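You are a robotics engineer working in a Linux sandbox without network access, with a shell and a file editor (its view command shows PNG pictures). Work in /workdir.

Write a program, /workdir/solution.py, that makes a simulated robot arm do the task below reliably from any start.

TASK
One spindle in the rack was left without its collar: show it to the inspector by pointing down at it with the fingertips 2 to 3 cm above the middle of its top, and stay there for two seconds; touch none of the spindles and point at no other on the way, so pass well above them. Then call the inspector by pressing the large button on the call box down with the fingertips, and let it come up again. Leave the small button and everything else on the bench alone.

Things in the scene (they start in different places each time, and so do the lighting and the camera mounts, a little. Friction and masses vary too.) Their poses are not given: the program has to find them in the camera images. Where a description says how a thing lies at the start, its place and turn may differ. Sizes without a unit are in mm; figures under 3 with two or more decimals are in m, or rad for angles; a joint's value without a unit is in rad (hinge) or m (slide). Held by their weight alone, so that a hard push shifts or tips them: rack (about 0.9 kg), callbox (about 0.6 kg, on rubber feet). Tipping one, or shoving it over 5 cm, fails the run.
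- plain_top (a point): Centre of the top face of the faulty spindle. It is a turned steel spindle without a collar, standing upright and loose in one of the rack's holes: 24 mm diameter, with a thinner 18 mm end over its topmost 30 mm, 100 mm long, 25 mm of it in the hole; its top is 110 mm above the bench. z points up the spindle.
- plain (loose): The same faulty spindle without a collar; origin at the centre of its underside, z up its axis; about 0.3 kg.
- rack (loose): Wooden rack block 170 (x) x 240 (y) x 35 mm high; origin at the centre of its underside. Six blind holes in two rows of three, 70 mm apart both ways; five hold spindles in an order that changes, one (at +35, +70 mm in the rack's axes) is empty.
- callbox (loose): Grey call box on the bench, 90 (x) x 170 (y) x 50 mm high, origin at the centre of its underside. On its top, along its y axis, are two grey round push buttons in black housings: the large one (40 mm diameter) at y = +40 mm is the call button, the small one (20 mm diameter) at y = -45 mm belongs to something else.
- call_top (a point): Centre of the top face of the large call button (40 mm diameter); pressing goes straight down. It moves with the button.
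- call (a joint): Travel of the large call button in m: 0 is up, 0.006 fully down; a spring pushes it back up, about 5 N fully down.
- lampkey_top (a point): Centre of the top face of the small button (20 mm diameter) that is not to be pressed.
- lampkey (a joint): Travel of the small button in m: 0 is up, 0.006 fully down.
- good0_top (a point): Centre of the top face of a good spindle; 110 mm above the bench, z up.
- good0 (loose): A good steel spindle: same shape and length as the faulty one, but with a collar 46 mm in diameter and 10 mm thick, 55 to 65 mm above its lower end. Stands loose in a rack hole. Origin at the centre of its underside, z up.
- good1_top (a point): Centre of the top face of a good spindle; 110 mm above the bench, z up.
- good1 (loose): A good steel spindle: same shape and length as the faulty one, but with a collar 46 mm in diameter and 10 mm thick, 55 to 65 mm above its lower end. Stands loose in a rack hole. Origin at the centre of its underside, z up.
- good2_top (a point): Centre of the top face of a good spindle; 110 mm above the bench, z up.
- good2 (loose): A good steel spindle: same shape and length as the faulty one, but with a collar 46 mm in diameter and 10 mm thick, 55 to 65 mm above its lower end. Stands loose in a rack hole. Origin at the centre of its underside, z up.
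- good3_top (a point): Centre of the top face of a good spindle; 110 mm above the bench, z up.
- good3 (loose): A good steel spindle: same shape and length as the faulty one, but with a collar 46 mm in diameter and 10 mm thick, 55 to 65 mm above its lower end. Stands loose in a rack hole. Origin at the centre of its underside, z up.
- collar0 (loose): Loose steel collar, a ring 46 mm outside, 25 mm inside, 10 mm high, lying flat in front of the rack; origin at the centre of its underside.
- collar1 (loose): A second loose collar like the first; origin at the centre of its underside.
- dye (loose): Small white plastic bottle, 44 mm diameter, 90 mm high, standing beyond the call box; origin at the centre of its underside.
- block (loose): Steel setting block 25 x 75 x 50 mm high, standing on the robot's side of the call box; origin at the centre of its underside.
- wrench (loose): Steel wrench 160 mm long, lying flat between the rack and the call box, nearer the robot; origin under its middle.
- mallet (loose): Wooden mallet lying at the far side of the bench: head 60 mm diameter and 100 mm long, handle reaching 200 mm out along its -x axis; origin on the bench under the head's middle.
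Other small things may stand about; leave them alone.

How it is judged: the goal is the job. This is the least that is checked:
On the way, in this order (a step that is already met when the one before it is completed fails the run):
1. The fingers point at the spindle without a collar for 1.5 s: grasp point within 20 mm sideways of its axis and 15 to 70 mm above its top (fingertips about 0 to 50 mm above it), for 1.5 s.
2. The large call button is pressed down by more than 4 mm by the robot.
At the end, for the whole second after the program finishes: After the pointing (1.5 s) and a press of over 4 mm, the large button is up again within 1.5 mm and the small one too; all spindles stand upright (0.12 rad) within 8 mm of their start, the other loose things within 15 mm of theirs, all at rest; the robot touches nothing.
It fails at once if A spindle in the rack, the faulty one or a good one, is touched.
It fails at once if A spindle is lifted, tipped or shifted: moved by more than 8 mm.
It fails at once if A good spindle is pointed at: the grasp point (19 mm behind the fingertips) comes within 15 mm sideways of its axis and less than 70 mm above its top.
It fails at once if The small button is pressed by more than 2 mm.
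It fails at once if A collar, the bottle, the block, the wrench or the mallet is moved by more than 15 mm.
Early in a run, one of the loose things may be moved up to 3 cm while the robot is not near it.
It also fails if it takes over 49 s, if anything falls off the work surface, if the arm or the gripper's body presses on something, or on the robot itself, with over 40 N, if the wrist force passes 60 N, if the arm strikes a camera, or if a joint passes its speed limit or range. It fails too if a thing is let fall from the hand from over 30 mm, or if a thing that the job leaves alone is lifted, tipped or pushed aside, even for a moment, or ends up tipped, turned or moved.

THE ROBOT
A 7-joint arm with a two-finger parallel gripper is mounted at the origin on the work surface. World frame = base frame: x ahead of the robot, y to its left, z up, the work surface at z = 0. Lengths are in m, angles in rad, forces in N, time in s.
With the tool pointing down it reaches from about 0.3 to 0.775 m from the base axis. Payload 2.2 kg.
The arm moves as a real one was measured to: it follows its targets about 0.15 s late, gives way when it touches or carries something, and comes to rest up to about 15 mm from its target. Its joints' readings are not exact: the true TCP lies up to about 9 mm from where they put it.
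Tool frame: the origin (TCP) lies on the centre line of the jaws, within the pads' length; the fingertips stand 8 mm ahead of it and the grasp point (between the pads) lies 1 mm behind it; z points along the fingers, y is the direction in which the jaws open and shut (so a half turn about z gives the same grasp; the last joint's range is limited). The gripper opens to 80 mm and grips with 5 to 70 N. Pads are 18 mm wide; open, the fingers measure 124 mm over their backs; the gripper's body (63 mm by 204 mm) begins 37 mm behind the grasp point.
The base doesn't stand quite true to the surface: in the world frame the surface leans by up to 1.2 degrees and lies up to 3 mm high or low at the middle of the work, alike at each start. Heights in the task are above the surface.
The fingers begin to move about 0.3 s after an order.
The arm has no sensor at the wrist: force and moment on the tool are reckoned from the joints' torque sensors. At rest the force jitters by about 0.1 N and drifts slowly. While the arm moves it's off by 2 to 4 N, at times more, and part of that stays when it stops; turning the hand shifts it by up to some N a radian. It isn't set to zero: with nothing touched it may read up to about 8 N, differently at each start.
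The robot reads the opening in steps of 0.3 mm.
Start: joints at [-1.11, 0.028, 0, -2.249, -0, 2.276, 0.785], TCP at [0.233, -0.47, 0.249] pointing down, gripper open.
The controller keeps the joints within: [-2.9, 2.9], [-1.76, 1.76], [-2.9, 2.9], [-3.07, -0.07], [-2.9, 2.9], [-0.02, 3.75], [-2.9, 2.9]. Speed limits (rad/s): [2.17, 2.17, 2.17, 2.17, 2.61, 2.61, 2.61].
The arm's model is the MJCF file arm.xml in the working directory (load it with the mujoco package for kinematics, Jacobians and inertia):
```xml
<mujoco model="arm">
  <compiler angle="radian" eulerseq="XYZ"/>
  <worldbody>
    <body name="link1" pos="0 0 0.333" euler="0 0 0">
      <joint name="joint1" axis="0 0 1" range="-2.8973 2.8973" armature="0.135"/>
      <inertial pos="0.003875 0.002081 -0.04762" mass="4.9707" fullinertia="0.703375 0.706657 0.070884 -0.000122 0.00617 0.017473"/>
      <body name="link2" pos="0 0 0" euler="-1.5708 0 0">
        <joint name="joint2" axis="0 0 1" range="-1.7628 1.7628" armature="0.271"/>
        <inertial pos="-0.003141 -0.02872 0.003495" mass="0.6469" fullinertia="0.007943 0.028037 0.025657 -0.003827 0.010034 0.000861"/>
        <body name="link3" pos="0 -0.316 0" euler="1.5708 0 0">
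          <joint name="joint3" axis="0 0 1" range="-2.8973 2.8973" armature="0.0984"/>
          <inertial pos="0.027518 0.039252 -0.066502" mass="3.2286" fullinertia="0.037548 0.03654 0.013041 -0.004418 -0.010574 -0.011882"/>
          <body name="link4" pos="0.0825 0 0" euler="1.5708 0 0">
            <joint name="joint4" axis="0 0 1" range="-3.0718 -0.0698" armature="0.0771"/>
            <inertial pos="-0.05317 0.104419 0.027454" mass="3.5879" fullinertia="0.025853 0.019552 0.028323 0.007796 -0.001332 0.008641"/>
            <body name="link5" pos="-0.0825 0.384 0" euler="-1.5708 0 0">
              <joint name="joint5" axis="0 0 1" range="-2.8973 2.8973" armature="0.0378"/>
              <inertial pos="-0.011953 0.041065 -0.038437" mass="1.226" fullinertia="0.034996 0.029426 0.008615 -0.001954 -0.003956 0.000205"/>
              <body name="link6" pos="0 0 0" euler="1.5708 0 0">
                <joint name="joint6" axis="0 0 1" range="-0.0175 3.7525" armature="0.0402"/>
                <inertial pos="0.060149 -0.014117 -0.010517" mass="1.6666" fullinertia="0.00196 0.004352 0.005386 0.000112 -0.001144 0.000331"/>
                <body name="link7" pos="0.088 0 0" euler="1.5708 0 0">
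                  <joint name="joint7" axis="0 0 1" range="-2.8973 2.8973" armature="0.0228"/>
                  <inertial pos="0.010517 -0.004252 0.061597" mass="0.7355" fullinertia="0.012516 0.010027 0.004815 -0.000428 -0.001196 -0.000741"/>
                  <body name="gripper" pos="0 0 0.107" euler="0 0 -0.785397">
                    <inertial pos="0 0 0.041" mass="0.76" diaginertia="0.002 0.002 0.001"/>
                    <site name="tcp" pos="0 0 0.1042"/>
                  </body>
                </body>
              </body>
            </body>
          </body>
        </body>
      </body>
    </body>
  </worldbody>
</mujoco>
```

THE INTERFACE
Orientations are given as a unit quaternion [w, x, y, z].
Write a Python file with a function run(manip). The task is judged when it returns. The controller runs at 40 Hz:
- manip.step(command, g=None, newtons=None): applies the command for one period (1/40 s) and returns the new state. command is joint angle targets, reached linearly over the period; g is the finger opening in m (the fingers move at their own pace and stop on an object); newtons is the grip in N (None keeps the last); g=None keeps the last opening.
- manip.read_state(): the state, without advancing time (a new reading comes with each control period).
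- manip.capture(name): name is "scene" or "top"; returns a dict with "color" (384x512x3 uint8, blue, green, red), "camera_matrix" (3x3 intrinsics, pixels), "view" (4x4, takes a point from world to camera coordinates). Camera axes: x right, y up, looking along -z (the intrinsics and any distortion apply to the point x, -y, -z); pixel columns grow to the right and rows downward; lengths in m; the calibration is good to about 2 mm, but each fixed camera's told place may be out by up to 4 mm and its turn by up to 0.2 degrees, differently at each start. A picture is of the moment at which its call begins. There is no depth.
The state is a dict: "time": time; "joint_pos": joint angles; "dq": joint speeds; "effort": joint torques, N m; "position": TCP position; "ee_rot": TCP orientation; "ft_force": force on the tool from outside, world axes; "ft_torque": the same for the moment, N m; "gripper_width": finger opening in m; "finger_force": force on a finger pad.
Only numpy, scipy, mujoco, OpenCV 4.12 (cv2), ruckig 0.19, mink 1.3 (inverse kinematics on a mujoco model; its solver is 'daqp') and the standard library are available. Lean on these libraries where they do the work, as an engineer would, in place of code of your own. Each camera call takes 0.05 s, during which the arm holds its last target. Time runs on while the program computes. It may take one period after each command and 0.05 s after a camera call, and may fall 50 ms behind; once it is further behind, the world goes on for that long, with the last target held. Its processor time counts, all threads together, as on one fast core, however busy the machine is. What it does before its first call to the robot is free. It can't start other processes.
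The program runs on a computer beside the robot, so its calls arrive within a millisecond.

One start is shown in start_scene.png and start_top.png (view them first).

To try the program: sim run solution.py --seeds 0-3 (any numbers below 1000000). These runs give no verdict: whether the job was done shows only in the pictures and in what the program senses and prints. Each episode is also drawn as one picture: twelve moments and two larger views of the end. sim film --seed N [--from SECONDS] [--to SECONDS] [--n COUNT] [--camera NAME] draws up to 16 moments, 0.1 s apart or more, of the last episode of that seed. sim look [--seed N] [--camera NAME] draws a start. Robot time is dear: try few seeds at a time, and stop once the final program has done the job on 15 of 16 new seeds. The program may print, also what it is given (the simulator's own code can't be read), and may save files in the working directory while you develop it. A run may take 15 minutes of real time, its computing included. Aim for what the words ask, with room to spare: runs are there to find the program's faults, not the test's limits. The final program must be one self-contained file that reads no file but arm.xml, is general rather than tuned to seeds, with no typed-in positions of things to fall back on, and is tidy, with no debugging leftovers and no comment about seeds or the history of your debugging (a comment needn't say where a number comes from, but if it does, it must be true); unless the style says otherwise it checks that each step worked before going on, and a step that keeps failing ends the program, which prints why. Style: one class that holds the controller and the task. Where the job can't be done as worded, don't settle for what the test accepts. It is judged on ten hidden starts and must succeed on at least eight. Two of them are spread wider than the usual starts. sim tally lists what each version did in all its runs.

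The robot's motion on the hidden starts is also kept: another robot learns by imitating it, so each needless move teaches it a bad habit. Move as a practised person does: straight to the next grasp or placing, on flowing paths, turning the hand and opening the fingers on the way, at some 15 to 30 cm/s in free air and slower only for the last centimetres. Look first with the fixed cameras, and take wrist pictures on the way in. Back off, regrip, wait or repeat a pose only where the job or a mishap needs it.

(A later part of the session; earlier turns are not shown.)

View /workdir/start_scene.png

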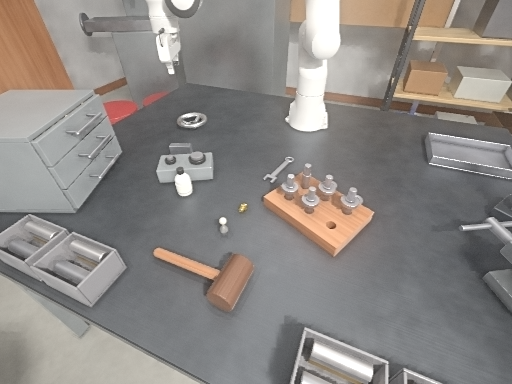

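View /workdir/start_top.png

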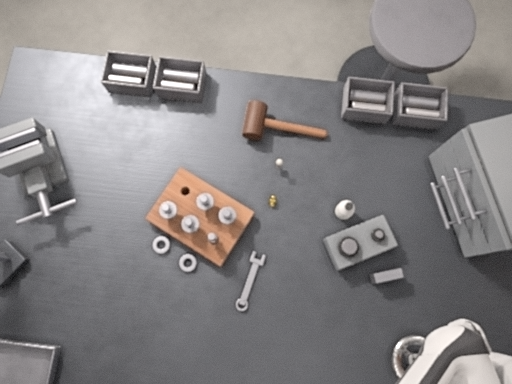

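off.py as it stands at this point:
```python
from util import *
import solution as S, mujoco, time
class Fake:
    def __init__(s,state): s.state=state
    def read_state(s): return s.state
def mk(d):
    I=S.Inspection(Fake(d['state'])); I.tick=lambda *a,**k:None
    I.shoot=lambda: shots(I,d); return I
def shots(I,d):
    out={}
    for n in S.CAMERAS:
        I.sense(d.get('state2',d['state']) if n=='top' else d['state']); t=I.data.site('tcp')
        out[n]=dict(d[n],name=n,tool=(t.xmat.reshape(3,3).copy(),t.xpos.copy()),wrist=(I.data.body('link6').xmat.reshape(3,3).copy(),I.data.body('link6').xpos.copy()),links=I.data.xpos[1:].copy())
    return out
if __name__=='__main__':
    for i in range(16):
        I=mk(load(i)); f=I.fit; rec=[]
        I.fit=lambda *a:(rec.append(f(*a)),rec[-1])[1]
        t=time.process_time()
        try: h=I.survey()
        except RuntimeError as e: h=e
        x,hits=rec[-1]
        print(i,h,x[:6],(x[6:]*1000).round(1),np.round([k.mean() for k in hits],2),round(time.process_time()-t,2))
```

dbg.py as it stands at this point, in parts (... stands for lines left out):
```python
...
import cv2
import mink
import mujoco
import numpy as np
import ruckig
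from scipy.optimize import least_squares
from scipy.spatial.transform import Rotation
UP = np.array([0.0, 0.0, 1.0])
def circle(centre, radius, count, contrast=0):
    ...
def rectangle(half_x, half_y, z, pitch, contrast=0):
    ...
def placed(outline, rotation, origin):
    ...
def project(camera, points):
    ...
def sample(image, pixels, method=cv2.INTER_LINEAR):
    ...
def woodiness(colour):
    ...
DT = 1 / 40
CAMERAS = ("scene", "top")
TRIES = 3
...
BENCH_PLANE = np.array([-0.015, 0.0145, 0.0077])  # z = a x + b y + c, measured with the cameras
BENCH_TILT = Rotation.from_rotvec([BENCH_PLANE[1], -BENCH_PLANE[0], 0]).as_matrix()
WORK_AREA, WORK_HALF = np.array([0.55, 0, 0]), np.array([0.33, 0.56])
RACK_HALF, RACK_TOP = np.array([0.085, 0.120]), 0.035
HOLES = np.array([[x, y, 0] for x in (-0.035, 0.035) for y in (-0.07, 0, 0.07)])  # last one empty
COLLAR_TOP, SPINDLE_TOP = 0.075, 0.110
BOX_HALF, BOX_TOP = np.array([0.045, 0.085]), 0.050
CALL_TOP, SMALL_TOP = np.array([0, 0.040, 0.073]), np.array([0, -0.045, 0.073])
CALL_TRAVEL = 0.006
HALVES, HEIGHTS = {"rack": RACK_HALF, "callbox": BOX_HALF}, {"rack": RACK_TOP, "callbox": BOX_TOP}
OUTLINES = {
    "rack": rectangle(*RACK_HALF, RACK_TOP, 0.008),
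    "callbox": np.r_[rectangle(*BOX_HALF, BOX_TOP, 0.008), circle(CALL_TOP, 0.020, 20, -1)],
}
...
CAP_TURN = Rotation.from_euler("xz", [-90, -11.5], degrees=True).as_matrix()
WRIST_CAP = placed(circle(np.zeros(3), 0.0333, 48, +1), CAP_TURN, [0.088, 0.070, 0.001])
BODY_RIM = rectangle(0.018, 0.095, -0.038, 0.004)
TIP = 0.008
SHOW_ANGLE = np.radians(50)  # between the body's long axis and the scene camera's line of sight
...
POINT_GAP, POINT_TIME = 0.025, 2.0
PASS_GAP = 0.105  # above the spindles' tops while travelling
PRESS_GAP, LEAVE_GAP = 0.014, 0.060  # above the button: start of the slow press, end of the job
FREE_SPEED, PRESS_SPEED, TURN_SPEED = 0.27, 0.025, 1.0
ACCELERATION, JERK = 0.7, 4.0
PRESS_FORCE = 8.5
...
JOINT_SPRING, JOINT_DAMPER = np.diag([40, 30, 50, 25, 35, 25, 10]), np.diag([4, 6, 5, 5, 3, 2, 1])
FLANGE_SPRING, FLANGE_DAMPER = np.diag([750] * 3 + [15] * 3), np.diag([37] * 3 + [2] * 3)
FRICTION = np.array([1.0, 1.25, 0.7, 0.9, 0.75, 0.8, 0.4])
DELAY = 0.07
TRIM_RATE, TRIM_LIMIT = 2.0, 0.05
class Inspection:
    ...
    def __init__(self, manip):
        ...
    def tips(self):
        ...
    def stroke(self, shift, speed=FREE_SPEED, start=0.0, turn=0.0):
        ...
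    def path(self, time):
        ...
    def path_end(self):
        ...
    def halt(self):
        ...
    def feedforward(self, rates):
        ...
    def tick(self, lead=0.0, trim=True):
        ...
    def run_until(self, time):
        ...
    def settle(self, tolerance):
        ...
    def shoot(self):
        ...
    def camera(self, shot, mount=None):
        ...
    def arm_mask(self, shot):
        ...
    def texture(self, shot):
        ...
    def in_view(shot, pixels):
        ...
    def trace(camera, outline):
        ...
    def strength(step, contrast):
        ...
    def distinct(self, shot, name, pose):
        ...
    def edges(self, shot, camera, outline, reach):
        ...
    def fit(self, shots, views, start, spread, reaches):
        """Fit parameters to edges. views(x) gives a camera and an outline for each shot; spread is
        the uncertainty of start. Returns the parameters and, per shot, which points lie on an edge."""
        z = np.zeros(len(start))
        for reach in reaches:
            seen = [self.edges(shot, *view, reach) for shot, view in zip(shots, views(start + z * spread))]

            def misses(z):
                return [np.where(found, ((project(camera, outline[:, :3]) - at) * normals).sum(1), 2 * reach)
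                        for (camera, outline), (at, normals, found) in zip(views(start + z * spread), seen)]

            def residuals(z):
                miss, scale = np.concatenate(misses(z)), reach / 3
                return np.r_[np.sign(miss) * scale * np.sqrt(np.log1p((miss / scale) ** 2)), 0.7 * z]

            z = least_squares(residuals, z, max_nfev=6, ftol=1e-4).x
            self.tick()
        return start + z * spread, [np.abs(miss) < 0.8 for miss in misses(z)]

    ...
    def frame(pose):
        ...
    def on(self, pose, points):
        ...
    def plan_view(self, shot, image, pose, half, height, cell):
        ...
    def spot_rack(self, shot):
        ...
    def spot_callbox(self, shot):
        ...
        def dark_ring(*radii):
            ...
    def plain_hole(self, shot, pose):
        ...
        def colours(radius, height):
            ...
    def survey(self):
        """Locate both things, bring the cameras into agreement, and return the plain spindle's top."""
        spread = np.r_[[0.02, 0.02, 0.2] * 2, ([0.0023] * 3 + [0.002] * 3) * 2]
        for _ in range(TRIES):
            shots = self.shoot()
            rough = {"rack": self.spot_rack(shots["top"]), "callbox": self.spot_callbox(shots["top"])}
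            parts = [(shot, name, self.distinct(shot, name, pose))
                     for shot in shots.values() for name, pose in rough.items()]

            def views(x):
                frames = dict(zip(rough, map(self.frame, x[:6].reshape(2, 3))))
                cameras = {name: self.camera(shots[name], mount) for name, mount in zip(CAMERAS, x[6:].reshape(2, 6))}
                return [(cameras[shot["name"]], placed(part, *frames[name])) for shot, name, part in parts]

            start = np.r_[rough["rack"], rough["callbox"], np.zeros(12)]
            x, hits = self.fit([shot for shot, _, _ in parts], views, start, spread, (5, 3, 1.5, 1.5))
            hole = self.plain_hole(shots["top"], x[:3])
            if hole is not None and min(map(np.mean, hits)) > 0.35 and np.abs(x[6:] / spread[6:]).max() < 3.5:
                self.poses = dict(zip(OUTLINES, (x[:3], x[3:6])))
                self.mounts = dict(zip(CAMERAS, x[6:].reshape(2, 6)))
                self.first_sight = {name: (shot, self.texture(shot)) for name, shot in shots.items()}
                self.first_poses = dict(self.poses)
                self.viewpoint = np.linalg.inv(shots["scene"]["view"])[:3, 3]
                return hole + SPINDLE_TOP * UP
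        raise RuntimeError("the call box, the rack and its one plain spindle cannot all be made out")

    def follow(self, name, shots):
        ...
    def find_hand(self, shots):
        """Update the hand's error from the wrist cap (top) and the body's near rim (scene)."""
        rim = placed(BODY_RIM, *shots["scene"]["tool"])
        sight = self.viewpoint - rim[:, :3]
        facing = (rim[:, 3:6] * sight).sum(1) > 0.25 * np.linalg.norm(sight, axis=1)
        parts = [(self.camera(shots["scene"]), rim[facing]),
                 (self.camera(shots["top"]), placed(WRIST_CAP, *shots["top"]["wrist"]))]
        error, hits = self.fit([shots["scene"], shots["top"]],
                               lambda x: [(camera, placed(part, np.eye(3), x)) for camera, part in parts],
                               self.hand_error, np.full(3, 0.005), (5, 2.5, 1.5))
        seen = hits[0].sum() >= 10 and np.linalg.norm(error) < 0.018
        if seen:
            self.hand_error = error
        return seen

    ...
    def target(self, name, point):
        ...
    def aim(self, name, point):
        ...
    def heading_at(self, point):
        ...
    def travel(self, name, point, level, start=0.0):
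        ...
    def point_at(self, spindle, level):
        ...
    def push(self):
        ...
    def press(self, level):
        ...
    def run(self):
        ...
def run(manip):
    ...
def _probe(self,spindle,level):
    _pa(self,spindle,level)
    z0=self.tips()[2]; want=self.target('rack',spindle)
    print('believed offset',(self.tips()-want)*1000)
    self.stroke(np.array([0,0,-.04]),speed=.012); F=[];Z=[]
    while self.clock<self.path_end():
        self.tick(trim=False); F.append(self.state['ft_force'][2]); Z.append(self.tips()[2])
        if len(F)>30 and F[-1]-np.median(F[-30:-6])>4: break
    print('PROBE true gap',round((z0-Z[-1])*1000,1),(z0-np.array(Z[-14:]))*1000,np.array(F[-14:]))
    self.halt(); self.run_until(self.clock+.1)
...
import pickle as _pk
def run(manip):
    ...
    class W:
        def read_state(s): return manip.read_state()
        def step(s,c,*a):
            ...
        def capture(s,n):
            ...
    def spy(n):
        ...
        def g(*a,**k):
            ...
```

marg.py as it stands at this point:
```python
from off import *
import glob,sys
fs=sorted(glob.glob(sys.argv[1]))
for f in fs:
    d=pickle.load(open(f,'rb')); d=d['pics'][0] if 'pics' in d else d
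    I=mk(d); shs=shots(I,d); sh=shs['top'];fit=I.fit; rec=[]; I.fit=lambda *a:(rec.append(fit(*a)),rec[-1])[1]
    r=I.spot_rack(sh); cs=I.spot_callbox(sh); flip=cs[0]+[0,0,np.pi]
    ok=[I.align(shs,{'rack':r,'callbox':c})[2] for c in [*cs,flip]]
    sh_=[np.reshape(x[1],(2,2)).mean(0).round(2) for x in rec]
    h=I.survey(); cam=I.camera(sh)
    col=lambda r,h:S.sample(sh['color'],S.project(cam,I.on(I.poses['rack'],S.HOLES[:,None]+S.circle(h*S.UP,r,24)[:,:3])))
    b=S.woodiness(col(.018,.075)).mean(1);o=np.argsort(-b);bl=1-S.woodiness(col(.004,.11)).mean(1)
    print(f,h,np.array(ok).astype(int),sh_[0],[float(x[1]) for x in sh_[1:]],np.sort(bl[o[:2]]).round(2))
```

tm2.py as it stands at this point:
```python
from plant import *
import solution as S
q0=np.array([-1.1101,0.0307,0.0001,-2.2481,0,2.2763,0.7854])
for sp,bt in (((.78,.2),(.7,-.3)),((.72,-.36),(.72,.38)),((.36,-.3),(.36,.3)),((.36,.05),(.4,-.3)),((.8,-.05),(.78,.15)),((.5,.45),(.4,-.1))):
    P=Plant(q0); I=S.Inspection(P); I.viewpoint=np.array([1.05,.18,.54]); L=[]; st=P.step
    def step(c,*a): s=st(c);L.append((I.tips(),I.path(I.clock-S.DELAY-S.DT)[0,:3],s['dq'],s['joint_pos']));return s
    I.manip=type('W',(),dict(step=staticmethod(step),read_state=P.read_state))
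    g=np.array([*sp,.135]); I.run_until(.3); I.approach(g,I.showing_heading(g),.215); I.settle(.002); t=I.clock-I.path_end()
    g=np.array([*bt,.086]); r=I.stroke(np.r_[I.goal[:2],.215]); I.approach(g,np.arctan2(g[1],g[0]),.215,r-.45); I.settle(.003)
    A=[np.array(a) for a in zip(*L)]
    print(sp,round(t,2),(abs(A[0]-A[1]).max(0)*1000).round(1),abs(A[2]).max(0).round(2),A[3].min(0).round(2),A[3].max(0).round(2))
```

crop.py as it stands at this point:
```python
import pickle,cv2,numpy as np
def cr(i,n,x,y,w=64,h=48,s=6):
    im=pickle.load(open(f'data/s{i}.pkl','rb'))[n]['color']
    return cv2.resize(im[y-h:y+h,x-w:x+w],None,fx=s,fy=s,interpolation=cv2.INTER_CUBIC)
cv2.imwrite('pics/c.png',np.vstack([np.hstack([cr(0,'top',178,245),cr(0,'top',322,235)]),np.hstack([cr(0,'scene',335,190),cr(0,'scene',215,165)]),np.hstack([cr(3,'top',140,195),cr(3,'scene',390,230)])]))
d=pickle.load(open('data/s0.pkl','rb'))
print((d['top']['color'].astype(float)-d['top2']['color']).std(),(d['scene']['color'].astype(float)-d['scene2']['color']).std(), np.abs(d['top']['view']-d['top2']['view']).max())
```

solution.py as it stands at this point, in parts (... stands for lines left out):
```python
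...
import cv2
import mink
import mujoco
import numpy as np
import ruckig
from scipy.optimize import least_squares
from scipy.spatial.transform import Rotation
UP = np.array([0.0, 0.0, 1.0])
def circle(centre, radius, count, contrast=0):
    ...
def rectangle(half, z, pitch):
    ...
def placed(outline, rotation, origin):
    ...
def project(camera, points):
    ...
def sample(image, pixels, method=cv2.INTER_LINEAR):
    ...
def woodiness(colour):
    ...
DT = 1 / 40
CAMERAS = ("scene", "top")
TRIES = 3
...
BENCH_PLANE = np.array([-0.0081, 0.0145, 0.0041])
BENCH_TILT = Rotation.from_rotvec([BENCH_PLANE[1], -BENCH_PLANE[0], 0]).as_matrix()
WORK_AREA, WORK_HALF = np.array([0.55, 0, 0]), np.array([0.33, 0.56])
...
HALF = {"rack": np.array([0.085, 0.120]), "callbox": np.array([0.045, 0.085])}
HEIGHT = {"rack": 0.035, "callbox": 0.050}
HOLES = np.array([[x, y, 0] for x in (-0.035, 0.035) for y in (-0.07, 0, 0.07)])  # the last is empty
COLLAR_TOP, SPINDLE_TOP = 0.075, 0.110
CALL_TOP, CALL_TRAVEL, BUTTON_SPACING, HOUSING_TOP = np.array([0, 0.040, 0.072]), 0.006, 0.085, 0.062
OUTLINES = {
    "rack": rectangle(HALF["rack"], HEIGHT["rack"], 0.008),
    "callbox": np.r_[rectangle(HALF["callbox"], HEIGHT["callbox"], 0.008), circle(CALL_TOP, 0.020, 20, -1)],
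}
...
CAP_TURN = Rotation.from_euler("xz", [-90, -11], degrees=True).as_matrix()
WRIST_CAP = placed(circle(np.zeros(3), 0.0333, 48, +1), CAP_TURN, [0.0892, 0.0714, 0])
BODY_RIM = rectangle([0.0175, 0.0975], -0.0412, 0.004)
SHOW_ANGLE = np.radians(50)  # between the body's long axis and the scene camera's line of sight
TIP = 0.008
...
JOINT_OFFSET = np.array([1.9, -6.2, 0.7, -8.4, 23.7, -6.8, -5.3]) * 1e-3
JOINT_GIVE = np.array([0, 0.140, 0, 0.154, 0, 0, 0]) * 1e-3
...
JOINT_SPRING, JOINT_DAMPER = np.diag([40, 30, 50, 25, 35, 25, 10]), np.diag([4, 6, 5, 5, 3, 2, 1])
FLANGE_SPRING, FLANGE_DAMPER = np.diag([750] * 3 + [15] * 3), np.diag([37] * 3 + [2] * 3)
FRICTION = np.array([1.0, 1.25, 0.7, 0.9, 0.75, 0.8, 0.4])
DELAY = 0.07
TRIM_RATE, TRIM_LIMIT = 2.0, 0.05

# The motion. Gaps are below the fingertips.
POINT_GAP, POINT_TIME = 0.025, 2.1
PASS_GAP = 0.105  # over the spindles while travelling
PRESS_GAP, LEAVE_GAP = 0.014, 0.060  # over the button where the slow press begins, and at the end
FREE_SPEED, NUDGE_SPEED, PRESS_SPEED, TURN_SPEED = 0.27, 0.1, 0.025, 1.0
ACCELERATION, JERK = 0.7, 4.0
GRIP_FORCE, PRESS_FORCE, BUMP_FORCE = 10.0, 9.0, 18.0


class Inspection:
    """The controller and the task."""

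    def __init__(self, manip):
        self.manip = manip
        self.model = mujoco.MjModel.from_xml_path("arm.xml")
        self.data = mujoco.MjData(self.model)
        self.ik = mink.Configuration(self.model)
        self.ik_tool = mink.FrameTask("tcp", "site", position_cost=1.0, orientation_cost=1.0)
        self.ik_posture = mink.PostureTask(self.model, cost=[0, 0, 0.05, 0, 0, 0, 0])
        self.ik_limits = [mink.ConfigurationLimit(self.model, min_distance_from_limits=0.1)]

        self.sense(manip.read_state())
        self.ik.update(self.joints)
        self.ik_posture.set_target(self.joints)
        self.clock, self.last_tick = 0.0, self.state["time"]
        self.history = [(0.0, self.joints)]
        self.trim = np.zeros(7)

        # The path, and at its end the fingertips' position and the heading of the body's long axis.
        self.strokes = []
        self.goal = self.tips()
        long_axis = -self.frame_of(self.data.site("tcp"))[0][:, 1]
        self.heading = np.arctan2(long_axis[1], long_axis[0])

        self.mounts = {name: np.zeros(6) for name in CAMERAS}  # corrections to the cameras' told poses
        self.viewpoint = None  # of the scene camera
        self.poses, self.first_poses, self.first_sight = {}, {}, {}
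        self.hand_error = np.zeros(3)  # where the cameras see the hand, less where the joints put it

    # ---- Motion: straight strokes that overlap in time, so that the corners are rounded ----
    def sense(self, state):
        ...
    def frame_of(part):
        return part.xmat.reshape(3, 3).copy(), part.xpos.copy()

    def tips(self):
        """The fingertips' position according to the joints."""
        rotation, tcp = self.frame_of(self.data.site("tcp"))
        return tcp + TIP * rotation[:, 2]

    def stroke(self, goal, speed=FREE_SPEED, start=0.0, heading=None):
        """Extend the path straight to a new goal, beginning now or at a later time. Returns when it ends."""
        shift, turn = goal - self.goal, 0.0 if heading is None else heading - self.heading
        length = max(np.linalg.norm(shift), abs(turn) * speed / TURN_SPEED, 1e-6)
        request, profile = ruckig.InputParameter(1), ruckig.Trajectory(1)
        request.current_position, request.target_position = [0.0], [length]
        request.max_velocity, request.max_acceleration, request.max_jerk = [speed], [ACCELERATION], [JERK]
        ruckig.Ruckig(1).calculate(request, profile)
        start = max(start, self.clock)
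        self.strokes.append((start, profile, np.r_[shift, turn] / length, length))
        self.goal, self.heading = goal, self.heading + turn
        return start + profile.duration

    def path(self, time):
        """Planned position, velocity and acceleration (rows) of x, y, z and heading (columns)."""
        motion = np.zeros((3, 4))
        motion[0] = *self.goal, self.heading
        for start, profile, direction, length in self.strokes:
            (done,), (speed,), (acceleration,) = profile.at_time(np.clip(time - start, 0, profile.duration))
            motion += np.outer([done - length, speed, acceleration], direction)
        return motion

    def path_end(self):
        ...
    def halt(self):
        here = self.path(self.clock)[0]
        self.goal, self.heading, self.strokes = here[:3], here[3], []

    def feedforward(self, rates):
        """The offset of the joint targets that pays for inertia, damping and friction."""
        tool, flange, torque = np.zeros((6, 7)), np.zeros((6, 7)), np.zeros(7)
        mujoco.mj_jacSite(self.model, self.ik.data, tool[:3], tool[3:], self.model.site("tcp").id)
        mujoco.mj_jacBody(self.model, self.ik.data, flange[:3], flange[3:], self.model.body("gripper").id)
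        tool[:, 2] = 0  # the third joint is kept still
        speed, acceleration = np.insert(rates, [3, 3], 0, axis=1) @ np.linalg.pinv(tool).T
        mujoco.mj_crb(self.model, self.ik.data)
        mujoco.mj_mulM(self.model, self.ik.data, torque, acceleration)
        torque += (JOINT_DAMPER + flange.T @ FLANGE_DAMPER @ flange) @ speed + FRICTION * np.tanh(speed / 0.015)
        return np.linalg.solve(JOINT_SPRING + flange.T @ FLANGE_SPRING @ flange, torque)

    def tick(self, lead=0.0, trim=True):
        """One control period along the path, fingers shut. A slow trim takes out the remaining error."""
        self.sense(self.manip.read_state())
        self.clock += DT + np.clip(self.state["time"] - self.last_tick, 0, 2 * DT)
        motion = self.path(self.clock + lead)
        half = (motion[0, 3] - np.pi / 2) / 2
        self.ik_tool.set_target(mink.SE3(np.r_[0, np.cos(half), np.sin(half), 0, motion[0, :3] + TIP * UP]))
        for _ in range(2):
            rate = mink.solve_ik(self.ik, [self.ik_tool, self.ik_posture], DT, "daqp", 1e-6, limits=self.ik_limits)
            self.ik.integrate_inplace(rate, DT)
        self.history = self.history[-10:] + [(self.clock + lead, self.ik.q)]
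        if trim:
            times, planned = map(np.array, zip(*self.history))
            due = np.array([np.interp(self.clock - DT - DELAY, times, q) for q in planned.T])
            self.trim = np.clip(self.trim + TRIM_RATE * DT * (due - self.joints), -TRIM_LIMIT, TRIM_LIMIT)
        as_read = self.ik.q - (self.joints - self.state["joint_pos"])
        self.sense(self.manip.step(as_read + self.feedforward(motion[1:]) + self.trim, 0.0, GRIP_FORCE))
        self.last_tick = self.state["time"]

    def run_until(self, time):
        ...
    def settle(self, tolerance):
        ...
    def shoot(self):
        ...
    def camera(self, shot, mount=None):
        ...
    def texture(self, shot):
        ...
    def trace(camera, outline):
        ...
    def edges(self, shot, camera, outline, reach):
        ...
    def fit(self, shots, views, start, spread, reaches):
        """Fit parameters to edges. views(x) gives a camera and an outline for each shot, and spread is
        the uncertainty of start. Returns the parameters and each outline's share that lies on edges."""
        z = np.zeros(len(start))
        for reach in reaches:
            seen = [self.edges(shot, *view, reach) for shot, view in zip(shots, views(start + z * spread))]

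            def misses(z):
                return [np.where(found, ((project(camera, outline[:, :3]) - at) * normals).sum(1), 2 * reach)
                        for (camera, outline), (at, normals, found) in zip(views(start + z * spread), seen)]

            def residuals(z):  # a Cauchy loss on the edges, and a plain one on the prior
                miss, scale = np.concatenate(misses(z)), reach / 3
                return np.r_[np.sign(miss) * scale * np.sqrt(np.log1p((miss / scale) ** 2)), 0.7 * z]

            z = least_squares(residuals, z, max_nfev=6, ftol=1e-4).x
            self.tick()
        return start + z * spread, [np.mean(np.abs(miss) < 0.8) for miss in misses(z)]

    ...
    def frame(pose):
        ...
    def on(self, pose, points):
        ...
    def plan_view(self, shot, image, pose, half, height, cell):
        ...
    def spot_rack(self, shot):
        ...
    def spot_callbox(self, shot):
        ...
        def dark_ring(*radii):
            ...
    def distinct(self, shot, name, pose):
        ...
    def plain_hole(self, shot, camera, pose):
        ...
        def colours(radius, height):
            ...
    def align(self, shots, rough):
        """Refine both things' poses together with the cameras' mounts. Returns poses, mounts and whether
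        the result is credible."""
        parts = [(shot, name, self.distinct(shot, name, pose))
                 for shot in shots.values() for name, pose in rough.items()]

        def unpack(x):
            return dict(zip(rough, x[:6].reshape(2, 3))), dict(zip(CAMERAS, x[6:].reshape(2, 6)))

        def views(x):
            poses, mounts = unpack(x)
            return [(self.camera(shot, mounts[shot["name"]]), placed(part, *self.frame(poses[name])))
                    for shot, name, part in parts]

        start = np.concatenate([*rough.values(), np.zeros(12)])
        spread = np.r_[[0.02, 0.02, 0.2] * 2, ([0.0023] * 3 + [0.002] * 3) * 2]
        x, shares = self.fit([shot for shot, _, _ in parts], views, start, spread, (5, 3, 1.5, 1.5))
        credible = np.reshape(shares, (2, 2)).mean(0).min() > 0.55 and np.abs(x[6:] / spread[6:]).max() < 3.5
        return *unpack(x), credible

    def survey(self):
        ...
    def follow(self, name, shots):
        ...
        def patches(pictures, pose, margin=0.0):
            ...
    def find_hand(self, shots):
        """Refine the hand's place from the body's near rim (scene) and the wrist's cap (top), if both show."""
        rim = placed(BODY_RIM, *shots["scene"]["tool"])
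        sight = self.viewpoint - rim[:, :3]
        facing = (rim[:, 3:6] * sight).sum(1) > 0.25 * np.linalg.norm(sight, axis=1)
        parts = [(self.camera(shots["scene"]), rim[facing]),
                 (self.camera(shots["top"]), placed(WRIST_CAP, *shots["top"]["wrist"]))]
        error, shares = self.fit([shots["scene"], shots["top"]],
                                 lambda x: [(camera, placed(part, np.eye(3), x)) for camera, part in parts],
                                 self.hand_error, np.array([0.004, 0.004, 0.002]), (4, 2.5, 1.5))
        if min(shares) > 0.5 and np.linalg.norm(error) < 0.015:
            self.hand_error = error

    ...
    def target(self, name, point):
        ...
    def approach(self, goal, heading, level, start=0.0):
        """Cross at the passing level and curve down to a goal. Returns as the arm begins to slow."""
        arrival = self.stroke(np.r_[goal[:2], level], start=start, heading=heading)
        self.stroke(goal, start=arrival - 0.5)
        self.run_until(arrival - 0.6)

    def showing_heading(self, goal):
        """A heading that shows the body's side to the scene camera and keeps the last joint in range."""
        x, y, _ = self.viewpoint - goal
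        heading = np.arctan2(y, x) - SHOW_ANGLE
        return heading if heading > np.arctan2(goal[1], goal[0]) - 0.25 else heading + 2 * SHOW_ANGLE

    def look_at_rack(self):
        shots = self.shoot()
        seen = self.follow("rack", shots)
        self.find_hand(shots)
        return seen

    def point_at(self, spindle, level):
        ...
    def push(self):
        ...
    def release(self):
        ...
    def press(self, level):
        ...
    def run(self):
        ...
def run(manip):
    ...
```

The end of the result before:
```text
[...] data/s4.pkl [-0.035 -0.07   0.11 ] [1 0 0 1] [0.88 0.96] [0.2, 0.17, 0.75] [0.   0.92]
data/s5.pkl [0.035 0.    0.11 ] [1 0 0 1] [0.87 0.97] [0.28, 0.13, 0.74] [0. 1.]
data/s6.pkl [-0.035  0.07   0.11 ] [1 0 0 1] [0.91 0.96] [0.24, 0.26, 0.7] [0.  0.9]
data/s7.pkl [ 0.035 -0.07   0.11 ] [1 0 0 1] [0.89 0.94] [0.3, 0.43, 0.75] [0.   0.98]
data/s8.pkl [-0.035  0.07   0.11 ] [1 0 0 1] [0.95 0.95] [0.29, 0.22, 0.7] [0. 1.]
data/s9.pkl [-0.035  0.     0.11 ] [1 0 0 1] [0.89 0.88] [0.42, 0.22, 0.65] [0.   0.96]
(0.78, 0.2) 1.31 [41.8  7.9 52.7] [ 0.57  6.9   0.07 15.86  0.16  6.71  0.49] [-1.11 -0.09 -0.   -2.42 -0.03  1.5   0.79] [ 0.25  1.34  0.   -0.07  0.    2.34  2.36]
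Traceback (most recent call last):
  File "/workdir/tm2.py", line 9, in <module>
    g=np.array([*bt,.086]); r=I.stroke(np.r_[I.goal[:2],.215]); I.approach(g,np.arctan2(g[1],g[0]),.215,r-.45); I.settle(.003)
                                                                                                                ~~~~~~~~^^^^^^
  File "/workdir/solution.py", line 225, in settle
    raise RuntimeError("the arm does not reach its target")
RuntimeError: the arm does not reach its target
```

```bash
cd /workdir; python - <<'E'
s=open('solution.py').read()
def rep(a,b):
    global s
    assert s.count(a)==1,a
    s=s.replace(a,b)
def between(a,b,new):
    global s
    i=s.index(a);j=s.index(b,i);s=s[:i]+new+s[j:]
rep("and each outline's share that lies on edges.","and which points of each outline lie on edges.")
rep("[np.mean(np.abs(miss) < 0.8) for miss in misses(z)]","[np.abs(miss) < 0.8 for miss in misses(z)]")
between("        x, shares = self.fit([shot for","        return *unpack",'''        x, hits = self.fit([shot for shot, _, _ in parts], views, start, spread, (5, 3, 1.5, 1.5))
        rack, callbox = np.concatenate(hits[0::2]), np.concatenate(hits[1::2])
        button = np.concatenate([hit[part[:, 6] != 0] for hit, (_, _, part) in zip(hits, parts)])
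        credible = min(rack.mean(), callbox.mean(), button.mean()) > 0.55 and np.abs(x[6:] / spread[6:]).max() < 3.5
''')
rep("error, shares = self.fit([shots[\"scene\"], shots[\"top\"]],\n                                 lambda x: [(camera, placed(part, np.eye(3), x)) for camera, part in parts],\n                                 self.hand",
"error, hits = self.fit([shots[\"scene\"], shots[\"top\"]],\n                               lambda x: [(camera, placed(part, np.eye(3), x)) for camera, part in parts],\n                               self.hand")
rep("if min(shares) > 0.5","if min(map(np.mean, hits)) > 0.5")
rep("ACCELERATION, JERK = 0.7, 4.0\n","ACCELERATION, JERK = 0.7, 4.0\nUPRIGHT_REACH, LEAN_RATE = 0.75, 4.0  # farther out the hand leans (rad per m), so that the elbow stays bent\n")
between("        # The path, and at its end","        self.mounts = {",'''        # The path, and at its end the fingertips' position and the hand's attitude: its lean about x
        # and y, and the heading of its body's long axis.
        self.strokes = []
        self.goal = self.tips()
        _, across, along = self.frame_of(self.data.site("tcp"))[0].T
        self.attitude = np.array([along[1], -along[0], np.arctan2(-across[1], -across[0])])

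''')
between("    def stroke(","        request, profile",'''    def stroke(self, goal, speed=FREE_SPEED, start=0.0, attitude=None):
        """Extend the path straight to a new goal, beginning now or at a later time. Returns when it ends."""
        attitude = self.attitude if attitude is None else attitude
        shift, turn = goal - self.goal, attitude - self.attitude
        length = max(np.linalg.norm(shift), np.linalg.norm(turn) * speed / TURN_SPEED, 1e-6)
''')
rep("self.goal, self.heading = goal, self.heading + turn","self.goal, self.attitude = goal, attitude")
rep('''(rows) of x, y, z and heading (columns)."""
        motion = np.zeros((3, 4))
        motion[0] = *self.goal, self.heading''','''(rows) of the fingertips and the attitude."""
        motion = np.zeros((3, 6))
        motion[0] = *self.goal, *self.attitude''')
rep("self.goal, self.heading, self.strokes = here[:3], here[3], []","self.goal, self.attitude, self.strokes = here[:3], here[3:], []")
rep("np.insert(rates, [3, 3], 0, axis=1) @","rates @")
between("        half = (motion[0, 3]","        for _ in range(2):",'''        lean_x, lean_y, heading = motion[0, 3:]
        turn = mink.SO3.exp(np.array([lean_x, lean_y, 0])) @ mink.SO3.from_rpy_radians(np.pi, 0, heading - np.pi / 2)
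        tcp = motion[0, :3] - TIP * turn.as_matrix()[:, 2]
        self.ik_tool.set_target(mink.SE3.from_rotation_and_translation(turn, tcp))
''')
rep('''        arrival = self.stroke(np.r_[goal[:2], level], start=start, heading=heading)
''','''        reach = np.linalg.norm(goal[:2])
        lean = LEAN_RATE * max(reach - UPRIGHT_REACH, 0) * np.array([goal[1], -goal[0]]) / reach
        arrival = self.stroke(np.r_[goal[:2], level], start=start, attitude=np.r_[lean, heading])
''')
open('solution.py','w').write(s)
E
awk 'length>120' solution.py
sed -i 's/np.reshape(x\[1\],(2,2)).mean(0).round(2)/np.array([np.concatenate(x[1][0::2]).mean(),np.concatenate(x[1][1::2]).mean(),np.r_[x[1][1][-20:],x[1][3][-20:]].mean()]).round(2)/; s/float(x\[1\]) for/float(x[2]) for/' marg.py
python marg.py 'data/s*.pkl'; sed -i 's/((.5,.45),(.4,-.1)))/((.5,.45),(.4,-.1)),((.75,0),(.68,.32)),((.7,-.25),(.6,.3)),((.82,.1),(.6,-.3)))/' tm2.py; python tm2.py
```

```text
data/s0.pkl [-0.035  0.     0.11 ] [1 0 0 0] [0.88 0.93 0.88] [0.12, 0.25, 0.1] [0. 1.]
data/s1.pkl [ 0.035 -0.07   0.11 ] [1 0 0 0] [0.93 0.78 0.75] [0.08, 0.28, 0.02] [0.   0.94]
data/s10.pkl [-0.035 -0.07   0.11 ] [1 0 0 0] [0.91 0.96 0.92] [0.35, 0.28, 0.15] [0.   0.89]
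data/s11.pkl [-0.035  0.07   0.11 ] [1 0 0 0] [0.89 0.92 0.8 ] [0.2, 0.12, 0.18] [0.   0.95]
data/s12.pkl [ 0.035 -0.07   0.11 ] [1 0 0 0] [0.84 0.93 0.78] [0.12, 0.12, 0.05] [0. 1.]
data/s13.pkl [-0.035  0.     0.11 ] [1 0 0 0] [0.87 0.94 0.8 ] [0.12, 0.15, 0.15] [0. 1.]
data/s14.pkl [-0.035 -0.07   0.11 ] [1 0 0 0] [0.83 0.95 0.85] [0.28, 0.2, 0.05] [0. 1.]
data/s15.pkl [-0.035  0.     0.11 ] [1 0 0 0] [0.93 0.92 0.82] [0.22, 0.28, 0.12] [0. 1.]
data/s2.pkl [0.035 0.    0.11 ] [1 0 0 0] [0.89 0.95 0.8 ] [0.32, 0.32, 0.12] [0. 1.]
data/s3.pkl [-0.035 -0.07   0.11 ] [1 0 0 0] [0.79 0.94 0.82] [0.12, 0.08, 0.15] [0.   0.97]
data/s4.pkl [-0.035 -0.07   0.11 ] [1 0 0 0] [0.84 0.95 0.85] [0.18, 0.18, 0.28] [0.   0.92]
data/s5.pkl [0.035 0.    0.11 ] [1 0 0 0] [0.88 0.97 0.92] [0.2, 0.15, 0.1] [0. 1.]
data/s6.pkl [-0.035  0.07   0.11 ] [1 0 0 0] [0.9  0.95 0.9 ] [0.28, 0.15, 0.15] [0.  0.9]
data/s7.pkl [ 0.035 -0.07   0.11 ] [1 0 0 0] [0.87 0.93 0.78] [0.3, 0.22, 0.12] [0.   0.98]
data/s8.pkl [-0.035  0.07   0.11 ] [1 0 0 0] [0.93 0.95 0.98] [0.2, 0.35, 0.2] [0. 1.]
data/s9.pkl [-0.035  0.     0.11 ] [1 0 0 0] [0.86 0.87 0.9 ] [0.3, 0.15, 0.05] [0.   0.96]
(0.78, 0.2) 0.08 [1.5 3.  2.4] [0.56 0.67 0.   1.09 0.1  0.42 0.42] [-1.11 -0.1   0.   -2.44 -0.03  2.05  0.79] [ 0.25  0.93  0.   -1.18  0.08  2.47  2.35]
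(0.72, -0.36) 0.08 [1.2 2.1 2.4] [0.45 0.63 0.   1.   0.08 0.38 0.58] [-1.11  0.03  0.   -2.25 -0.03  2.24  0.79] [ 0.48  1.02  0.   -1.16  0.03  2.45  2.36]
(0.36, -0.3) 0.07 [1.3 0.8 2.4] [0.75 0.57 0.   0.45 0.07 0.67 1.54] [-1.11 -0.41  0.   -2.79 -0.02  2.28  0.79] [ 0.69  0.22  0.   -2.25  0.    2.74  2.36]
(0.36, 0.05) 0.08 [1.3 1.1 2.4] [0.81 0.58 0.   0.65 0.02 0.67 0.65] [-1.11 -0.51  0.   -2.85 -0.02  2.28  0.79] [ 0.13  0.29  0.   -2.25  0.    2.69  2.36]
(0.8, -0.05) 0.07 [1.  2.  2.4] [0.52 0.63 0.   1.02 0.08 0.39 0.71] [-1.11  0.01  0.   -2.3  -0.03  2.18  0.79] [ 0.19  0.98  0.   -1.18  0.05  2.41  2.42]
(0.5, 0.45) 0.09 [1.5 1.1 2.4] [0.77 0.67 0.   0.91 0.02 0.77 0.78] [-1.11 -0.46  0.   -2.79 -0.02  2.18  0.79] [ 0.73  0.59  0.   -1.69  0.    2.8   2.7 ]
(0.75, 0) 0.07 [1.  1.8 2.4] [0.54 0.63 0.   1.03 0.02 0.42 1.18] [-1.11 -0.02  0.   -2.32 -0.03  1.99  0.79] [ 0.44  0.92  0.   -1.23  0.    2.31  2.36]
(0.7, -0.25) 0.09 [1.1 2.  2. ] [0.5  0.59 0.   0.95 0.03 0.46 0.74] [-1.11  0.03  0.   -2.25 -0.02  2.02  0.79] [ 0.46  0.82  0.   -1.28  0.    2.4   2.36]
(0.82, 0.1) 0.08 [1.6 3.2 2.4] [0.53 0.66 0.   1.08 0.17 0.46 0.63] [-1.11 -0.05  0.   -2.37 -0.05  2.18  0.79] [ 0.12  0.96  0.   -1.14  0.11  2.5   2.35]
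```

```bash
cd /workdir; python - <<'E'
s=open('solution.py').read()
a=s.index("        heading = np.arctan2(y, x) - SHOW_ANGLE");b=s.index("    def look_at_rack")
s=s[:a]+'''        sight, least = np.arctan2(y, x), np.arctan2(goal[1], goal[0]) - 0.25
        return sight - SHOW_ANGLE if sight - SHOW_ANGLE > least else max(sight + SHOW_ANGLE, least)

'''+s[b:]
open('solution.py','w').write(s)
E
sed -i 's/self.stroke(np.array(\[0,0,-.04\]),speed=.012)/self.stroke(self.goal-[0,0,.04],speed=.012)/; s/,(z0-np.array(Z\[-14:\]))\*1000,np.array(F\[-14:\]))/)/' probe.txt
sed -i 's/open(f.data\/r{k}/open(f"data\/n{k}/; s/n{k}.pkl.,/n{k}.pkl",/' wrap.txt; tail -1 wrap.txt
cat solution.py probe.txt wrap.txt > dbg.py; sim run dbg.py --seeds 16-21 | grep -v drawn
```

```text
    _pk.dump(dict(log=log,pics=pics,poses=I.poses,mounts=I.mounts,spindle=ev[:1]),open(f"data/n{k}.pkl",'wb'))
seed 16: ran (13.81 s, 0.08 s of it while the program computed)
  peaks (forces smoothed over 0.04 s; joint_speed as a share of its limit): {'wrist_N': 14.32, 'joint_speed': 0.4}
  printed:
    0.00-0.38 survey  [ 35.   0. 110.]
    1.76-1.86 follow True ('rack', array([0., 0., 0.]))
    1.86-1.93 find_hand None [-0.2  0.1 -0.7]
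    2.81-2.91 follow True ('rack', array([0., 0., 0.]))
    2.91-2.98 find_hand None [-0.6  0.3  0.1]
    4.43-4.53 follow True ('callbox', array([0., 0., 0.]))
    believed offset [ 0.4 -0.2 25.4]
    PROBE true gap 25.5
    9.63-9.73 follow True ('callbox', array([0., 0., 0.]))
    9.73-11.48 push True [ 0.2  0.3 -5.9]
    id 90537
seed 17: ran (15.03 s, 0.08 s of it while the program computed)
  peaks (forces smoothed over 0.04 s; joint_speed as a share of its limit): {'wrist_N': 12.63, 'joint_speed': 0.3}
  printed:
    0.00-0.38 survey  [ 35. -70. 110.]
    3.03-3.13 follow True ('rack', array([0., 0., 0.]))
    3.13-3.21 find_hand None [ 0.4  1.6 -0.5]
    4.06-4.16 follow True ('rack', array([0., 0., 0.]))
    4.16-4.23 find_hand None [ 0.2  1.5 -0.1]
    5.66-5.76 follow True ('callbox', array([0., 0., 0.]))
    believed offset [ 0.3 -0.1 24.8]
    PROBE true gap 24.8
    10.76-10.86 follow True ('callbox', array([0., 0., 0.]))
    10.86-12.71 push True [-0.2 -0.3 -6.3]
    id 14221
seed 18: ran (14.36 s, 0.08 s of it while the program computed)
  peaks (forces smoothed over 0.04 s; joint_speed as a share of its limit): {'wrist_N': 10.01, 'joint_speed': 0.34}
  printed:
    0.00-0.38 survey  [-35.   0. 110.]
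    2.48-2.58 follow True ('rack', array([0., 0., 0.]))
    2.58-2.66 find_hand None [-0.9 -0.1 -2.1]
    3.53-3.63 follow True ('rack', array([0., 0., 0.]))
    3.63-3.71 find_hand None [-0.5  0.9 -1.8]
    5.13-5.23 follow True ('callbox', array([0., 0., 0.]))
    believed offset [ 1.   0.9 24.6]
    PROBE true gap 26.2
    10.08-10.18 follow True ('callbox', array([0., 0., 0.]))
    10.18-12.03 push True [-0.4 -0.2 -7.4]
    id 3850
seed 19: ran (14.01 s, 0.08 s of it while the program computed)
  peaks (forces smoothed over 0.04 s; joint_speed as a share of its limit): {'wrist_N': 11.43, 'joint_speed': 0.41}
  printed:
    0.00-0.38 survey  [-35.   0. 110.]
    2.28-2.38 follow True ('rack', array([0., 0., 0.]))
    2.38-2.46 find_hand None [0.6 1.4 0.1]
    3.31-3.41 follow True ('rack', array([0., 0., 0.]))
    3.41-3.48 find_hand None [ 1.1  2.4 -0.2]
    4.91-5.01 follow True ('callbox', array([0., 0., 0.]))
    believed offset [ 1.2  0.8 24.2]
    PROBE true gap 24.4
    9.78-9.88 follow True ('callbox', array([0., 0., 0.]))
    9.88-11.68 push True [-0.4 -0.1 -5.8]
    id 44775
seed 20: ran (14.09 s, 0.09 s of it while the program computed)
  peaks (forces smoothed over 0.04 s; joint_speed as a share of its limit): {'wrist_N': 10.41, 'joint_speed': 0.38}
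  printed:
    0.00-0.39 survey  [ 35. -70. 110.]
    2.29-2.39 follow True ('rack', array([0., 0., 0.]))
    2.39-2.47 find_hand None [-0.8 -1.7  1.5]
    3.34-3.44 follow True ('rack', array([0., 0., 0.]))
    3.44-3.52 find_hand None [-0.9 -2.4  0.9]
    4.94-5.04 follow True ('callbox', array([0., 0., 0.]))
    believed offset [ 0.7 -1.1 23.5]
    PROBE true gap 22.5
    9.92-10.02 follow True ('callbox', array([0., 0., 0.]))
    10.02-11.77 push True [-0.2 -0.  -4.6]
    id 98827
seed 21: ran (14.12 s, 0.07 s of it while the program computed)
  peaks (forces smoothed over 0.04 s; joint_speed as a share of its limit): {'wrist_N': 12.58, 'joint_speed': 0.31}
  printed:
    0.00-0.38 survey  [-35. -70. 110.]
    2.98-3.08 follow True ('rack', array([0., 0., 0.]))
    3.08-3.15 find_hand None [1.6 0.3 1.6]
    4.03-4.12 follow True ('rack', array([0., 0., 0.]))
    4.12-4.20 find_hand None [1.7 0.4 1. ]
    5.62-5.72 follow True ('callbox', array([0., 0., 0.]))
    believed offset [ 0.6  0.3 23.9]
    PROBE true gap 22.7
    9.95-10.05 follow True ('callbox', array([0., 0., 0.]))
    10.05-11.80 push True [-0.1 -0.2 -4.5]
    id 8341
6 run
```

```bash
cd /workdir; python - <<'E'
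s=open('solution.py').read()
a="            self.hand_error = error\n"
assert s.count(a)==1
s=s.replace(a,"            self.hand_error = error * [1, 1, 0.5]  # in height, the joints deserve as much trust\n")
open('solution.py','w').write(s)
E
rm data/n*.pkl; cat solution.py wrap.txt > dbg.py; sim run dbg.py --seeds 22-25 | grep -v drawn
cat > pl.py <<'E'
from off import *
import glob
ims=[]
for f in sorted(glob.glob('data/n*.pkl'))[:4]:
    e=pickle.load(open(f,'rb'));L=e['log'];I=mk(e['pics'][0]);sp=I.survey();T=[];P=[];V=[];F=[]
    for l in L:
        I.sense(l[0]);T.append(l[0]['time']);P.append(I.tips());J=np.zeros((3,7));mujoco.mj_jacSite(I.model,I.data,J,None,0);V.append(np.linalg.norm(J@l[0]['dq']));F.append(l[0]['ft_force'][2])
    T,P,V,F=map(np.array,(T,P,V,F));im=np.full((330,1300,3),255,np.uint8)
    for k in range(14): cv2.line(im,(k*100,0),(k*100,330),(220,)*3)
    for k in range(4): cv2.line(im,(0,320-k*100),(1300,320-k*100),(220,)*3)
    for y,c in((V*1000,(255,0,0)),(P[:,2]*1000,(0,140,0)),(F*10+50,(0,0,255))): cv2.polylines(im,[np.c_[T*100,320-y].astype(np.int32)],0,c,1,cv2.LINE_AA)
    ims.append(im)
cv2.imwrite('pics/c.png',np.vstack(ims))
E
python pl.py
```

View /workdir/pics/c.png

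```text
seed 22: ran (11.76 s, 0.08 s of it while the program computed)
  peaks (forces smoothed over 0.04 s; joint_speed as a share of its limit): {'wrist_N': 12.95, 'joint_speed': 0.36}
  printed:
    0.00-0.38 survey  [ 35. -70. 110.]
    1.91-2.01 follow True ('rack', array([0., 0., 0.]))
    2.01-2.08 find_hand None [-2.1  0.  -0.2]
    2.93-3.03 follow True ('rack', array([0., 0., 0.]))
    3.03-3.11 find_hand None [-2.1 -0.1 -0.6]
    4.56-4.66 follow True ('callbox', array([0., 0., 0.]))
    7.53-7.63 follow True ('callbox', array([0., 0., 0.]))
    7.63-9.43 push True [-0.1  0.  -6.4]
    id 37648
seed 23: ran (13.16 s, 0.08 s of it while the program computed)
  peaks (forces smoothed over 0.04 s; joint_speed as a share of its limit): {'wrist_N': 12.02, 'joint_speed': 0.39}
  printed:
    0.00-0.38 survey  [-35.  70. 110.]
    3.56-3.66 follow True ('rack', array([0., 0., 0.]))
    3.66-3.73 find_hand None [ 0.2 -0.4 -0.1]
    4.61-4.71 follow True ('rack', array([0., 0., 0.]))
    4.71-4.78 find_hand None [ 0.3 -0.4 -0.5]
    6.21-6.31 follow True ('callbox', array([0., 0., 0.]))
    8.88-8.98 follow True ('callbox', array([0., 0., 0.]))
    8.98-10.83 push True [-0.3 -0.3 -6.3]
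    id 48256
seed 24: ran (11.63 s, 0.08 s of it while the program computed)
  peaks (forces smoothed over 0.04 s; joint_speed as a share of its limit): {'wrist_N': 12.31, 'joint_speed': 0.49}
  printed:
    0.00-0.38 survey  [-35.   0. 110.]
    1.56-1.66 follow True ('rack', array([0., 0., 0.]))
    1.66-1.73 find_hand None [ 0.9  3.8 -0.7]
    2.61-2.71 follow True ('rack', array([0., 0., 0.]))
    2.71-2.78 find_hand None [ 0.5  4.3 -0.5]
    4.23-4.33 follow True ('callbox', array([0., 0., 0.]))
    7.41-7.51 follow True ('callbox', array([0., 0., 0.]))
    7.51-9.31 push True [-0.3 -0.1 -6.4]
    id 19683
seed 25: ran (13.17 s, 0.09 s of it while the program computed)
  peaks (forces smoothed over 0.04 s; joint_speed as a share of its limit): {'wrist_N': 14.1, 'joint_speed': 0.38}
  printed:
    0.00-0.39 survey  [-35.  70. 110.]
    3.39-3.49 follow True ('rack', array([0., 0., 0.]))
    3.49-3.57 find_hand None [ 0.7 -1.2 -0. ]
    4.44-4.54 follow True ('rack', array([0., 0., 0.]))
    4.54-4.62 find_hand None [ 0.5 -1.7 -0.2]
    6.04-6.14 follow True ('callbox', array([0., 0., 0.]))
    8.92-9.02 follow True ('callbox', array([0., 0., 0.]))
    9.02-10.84 push True [-0.1 -0.8 -6.4]
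    id 8716
4 run
```

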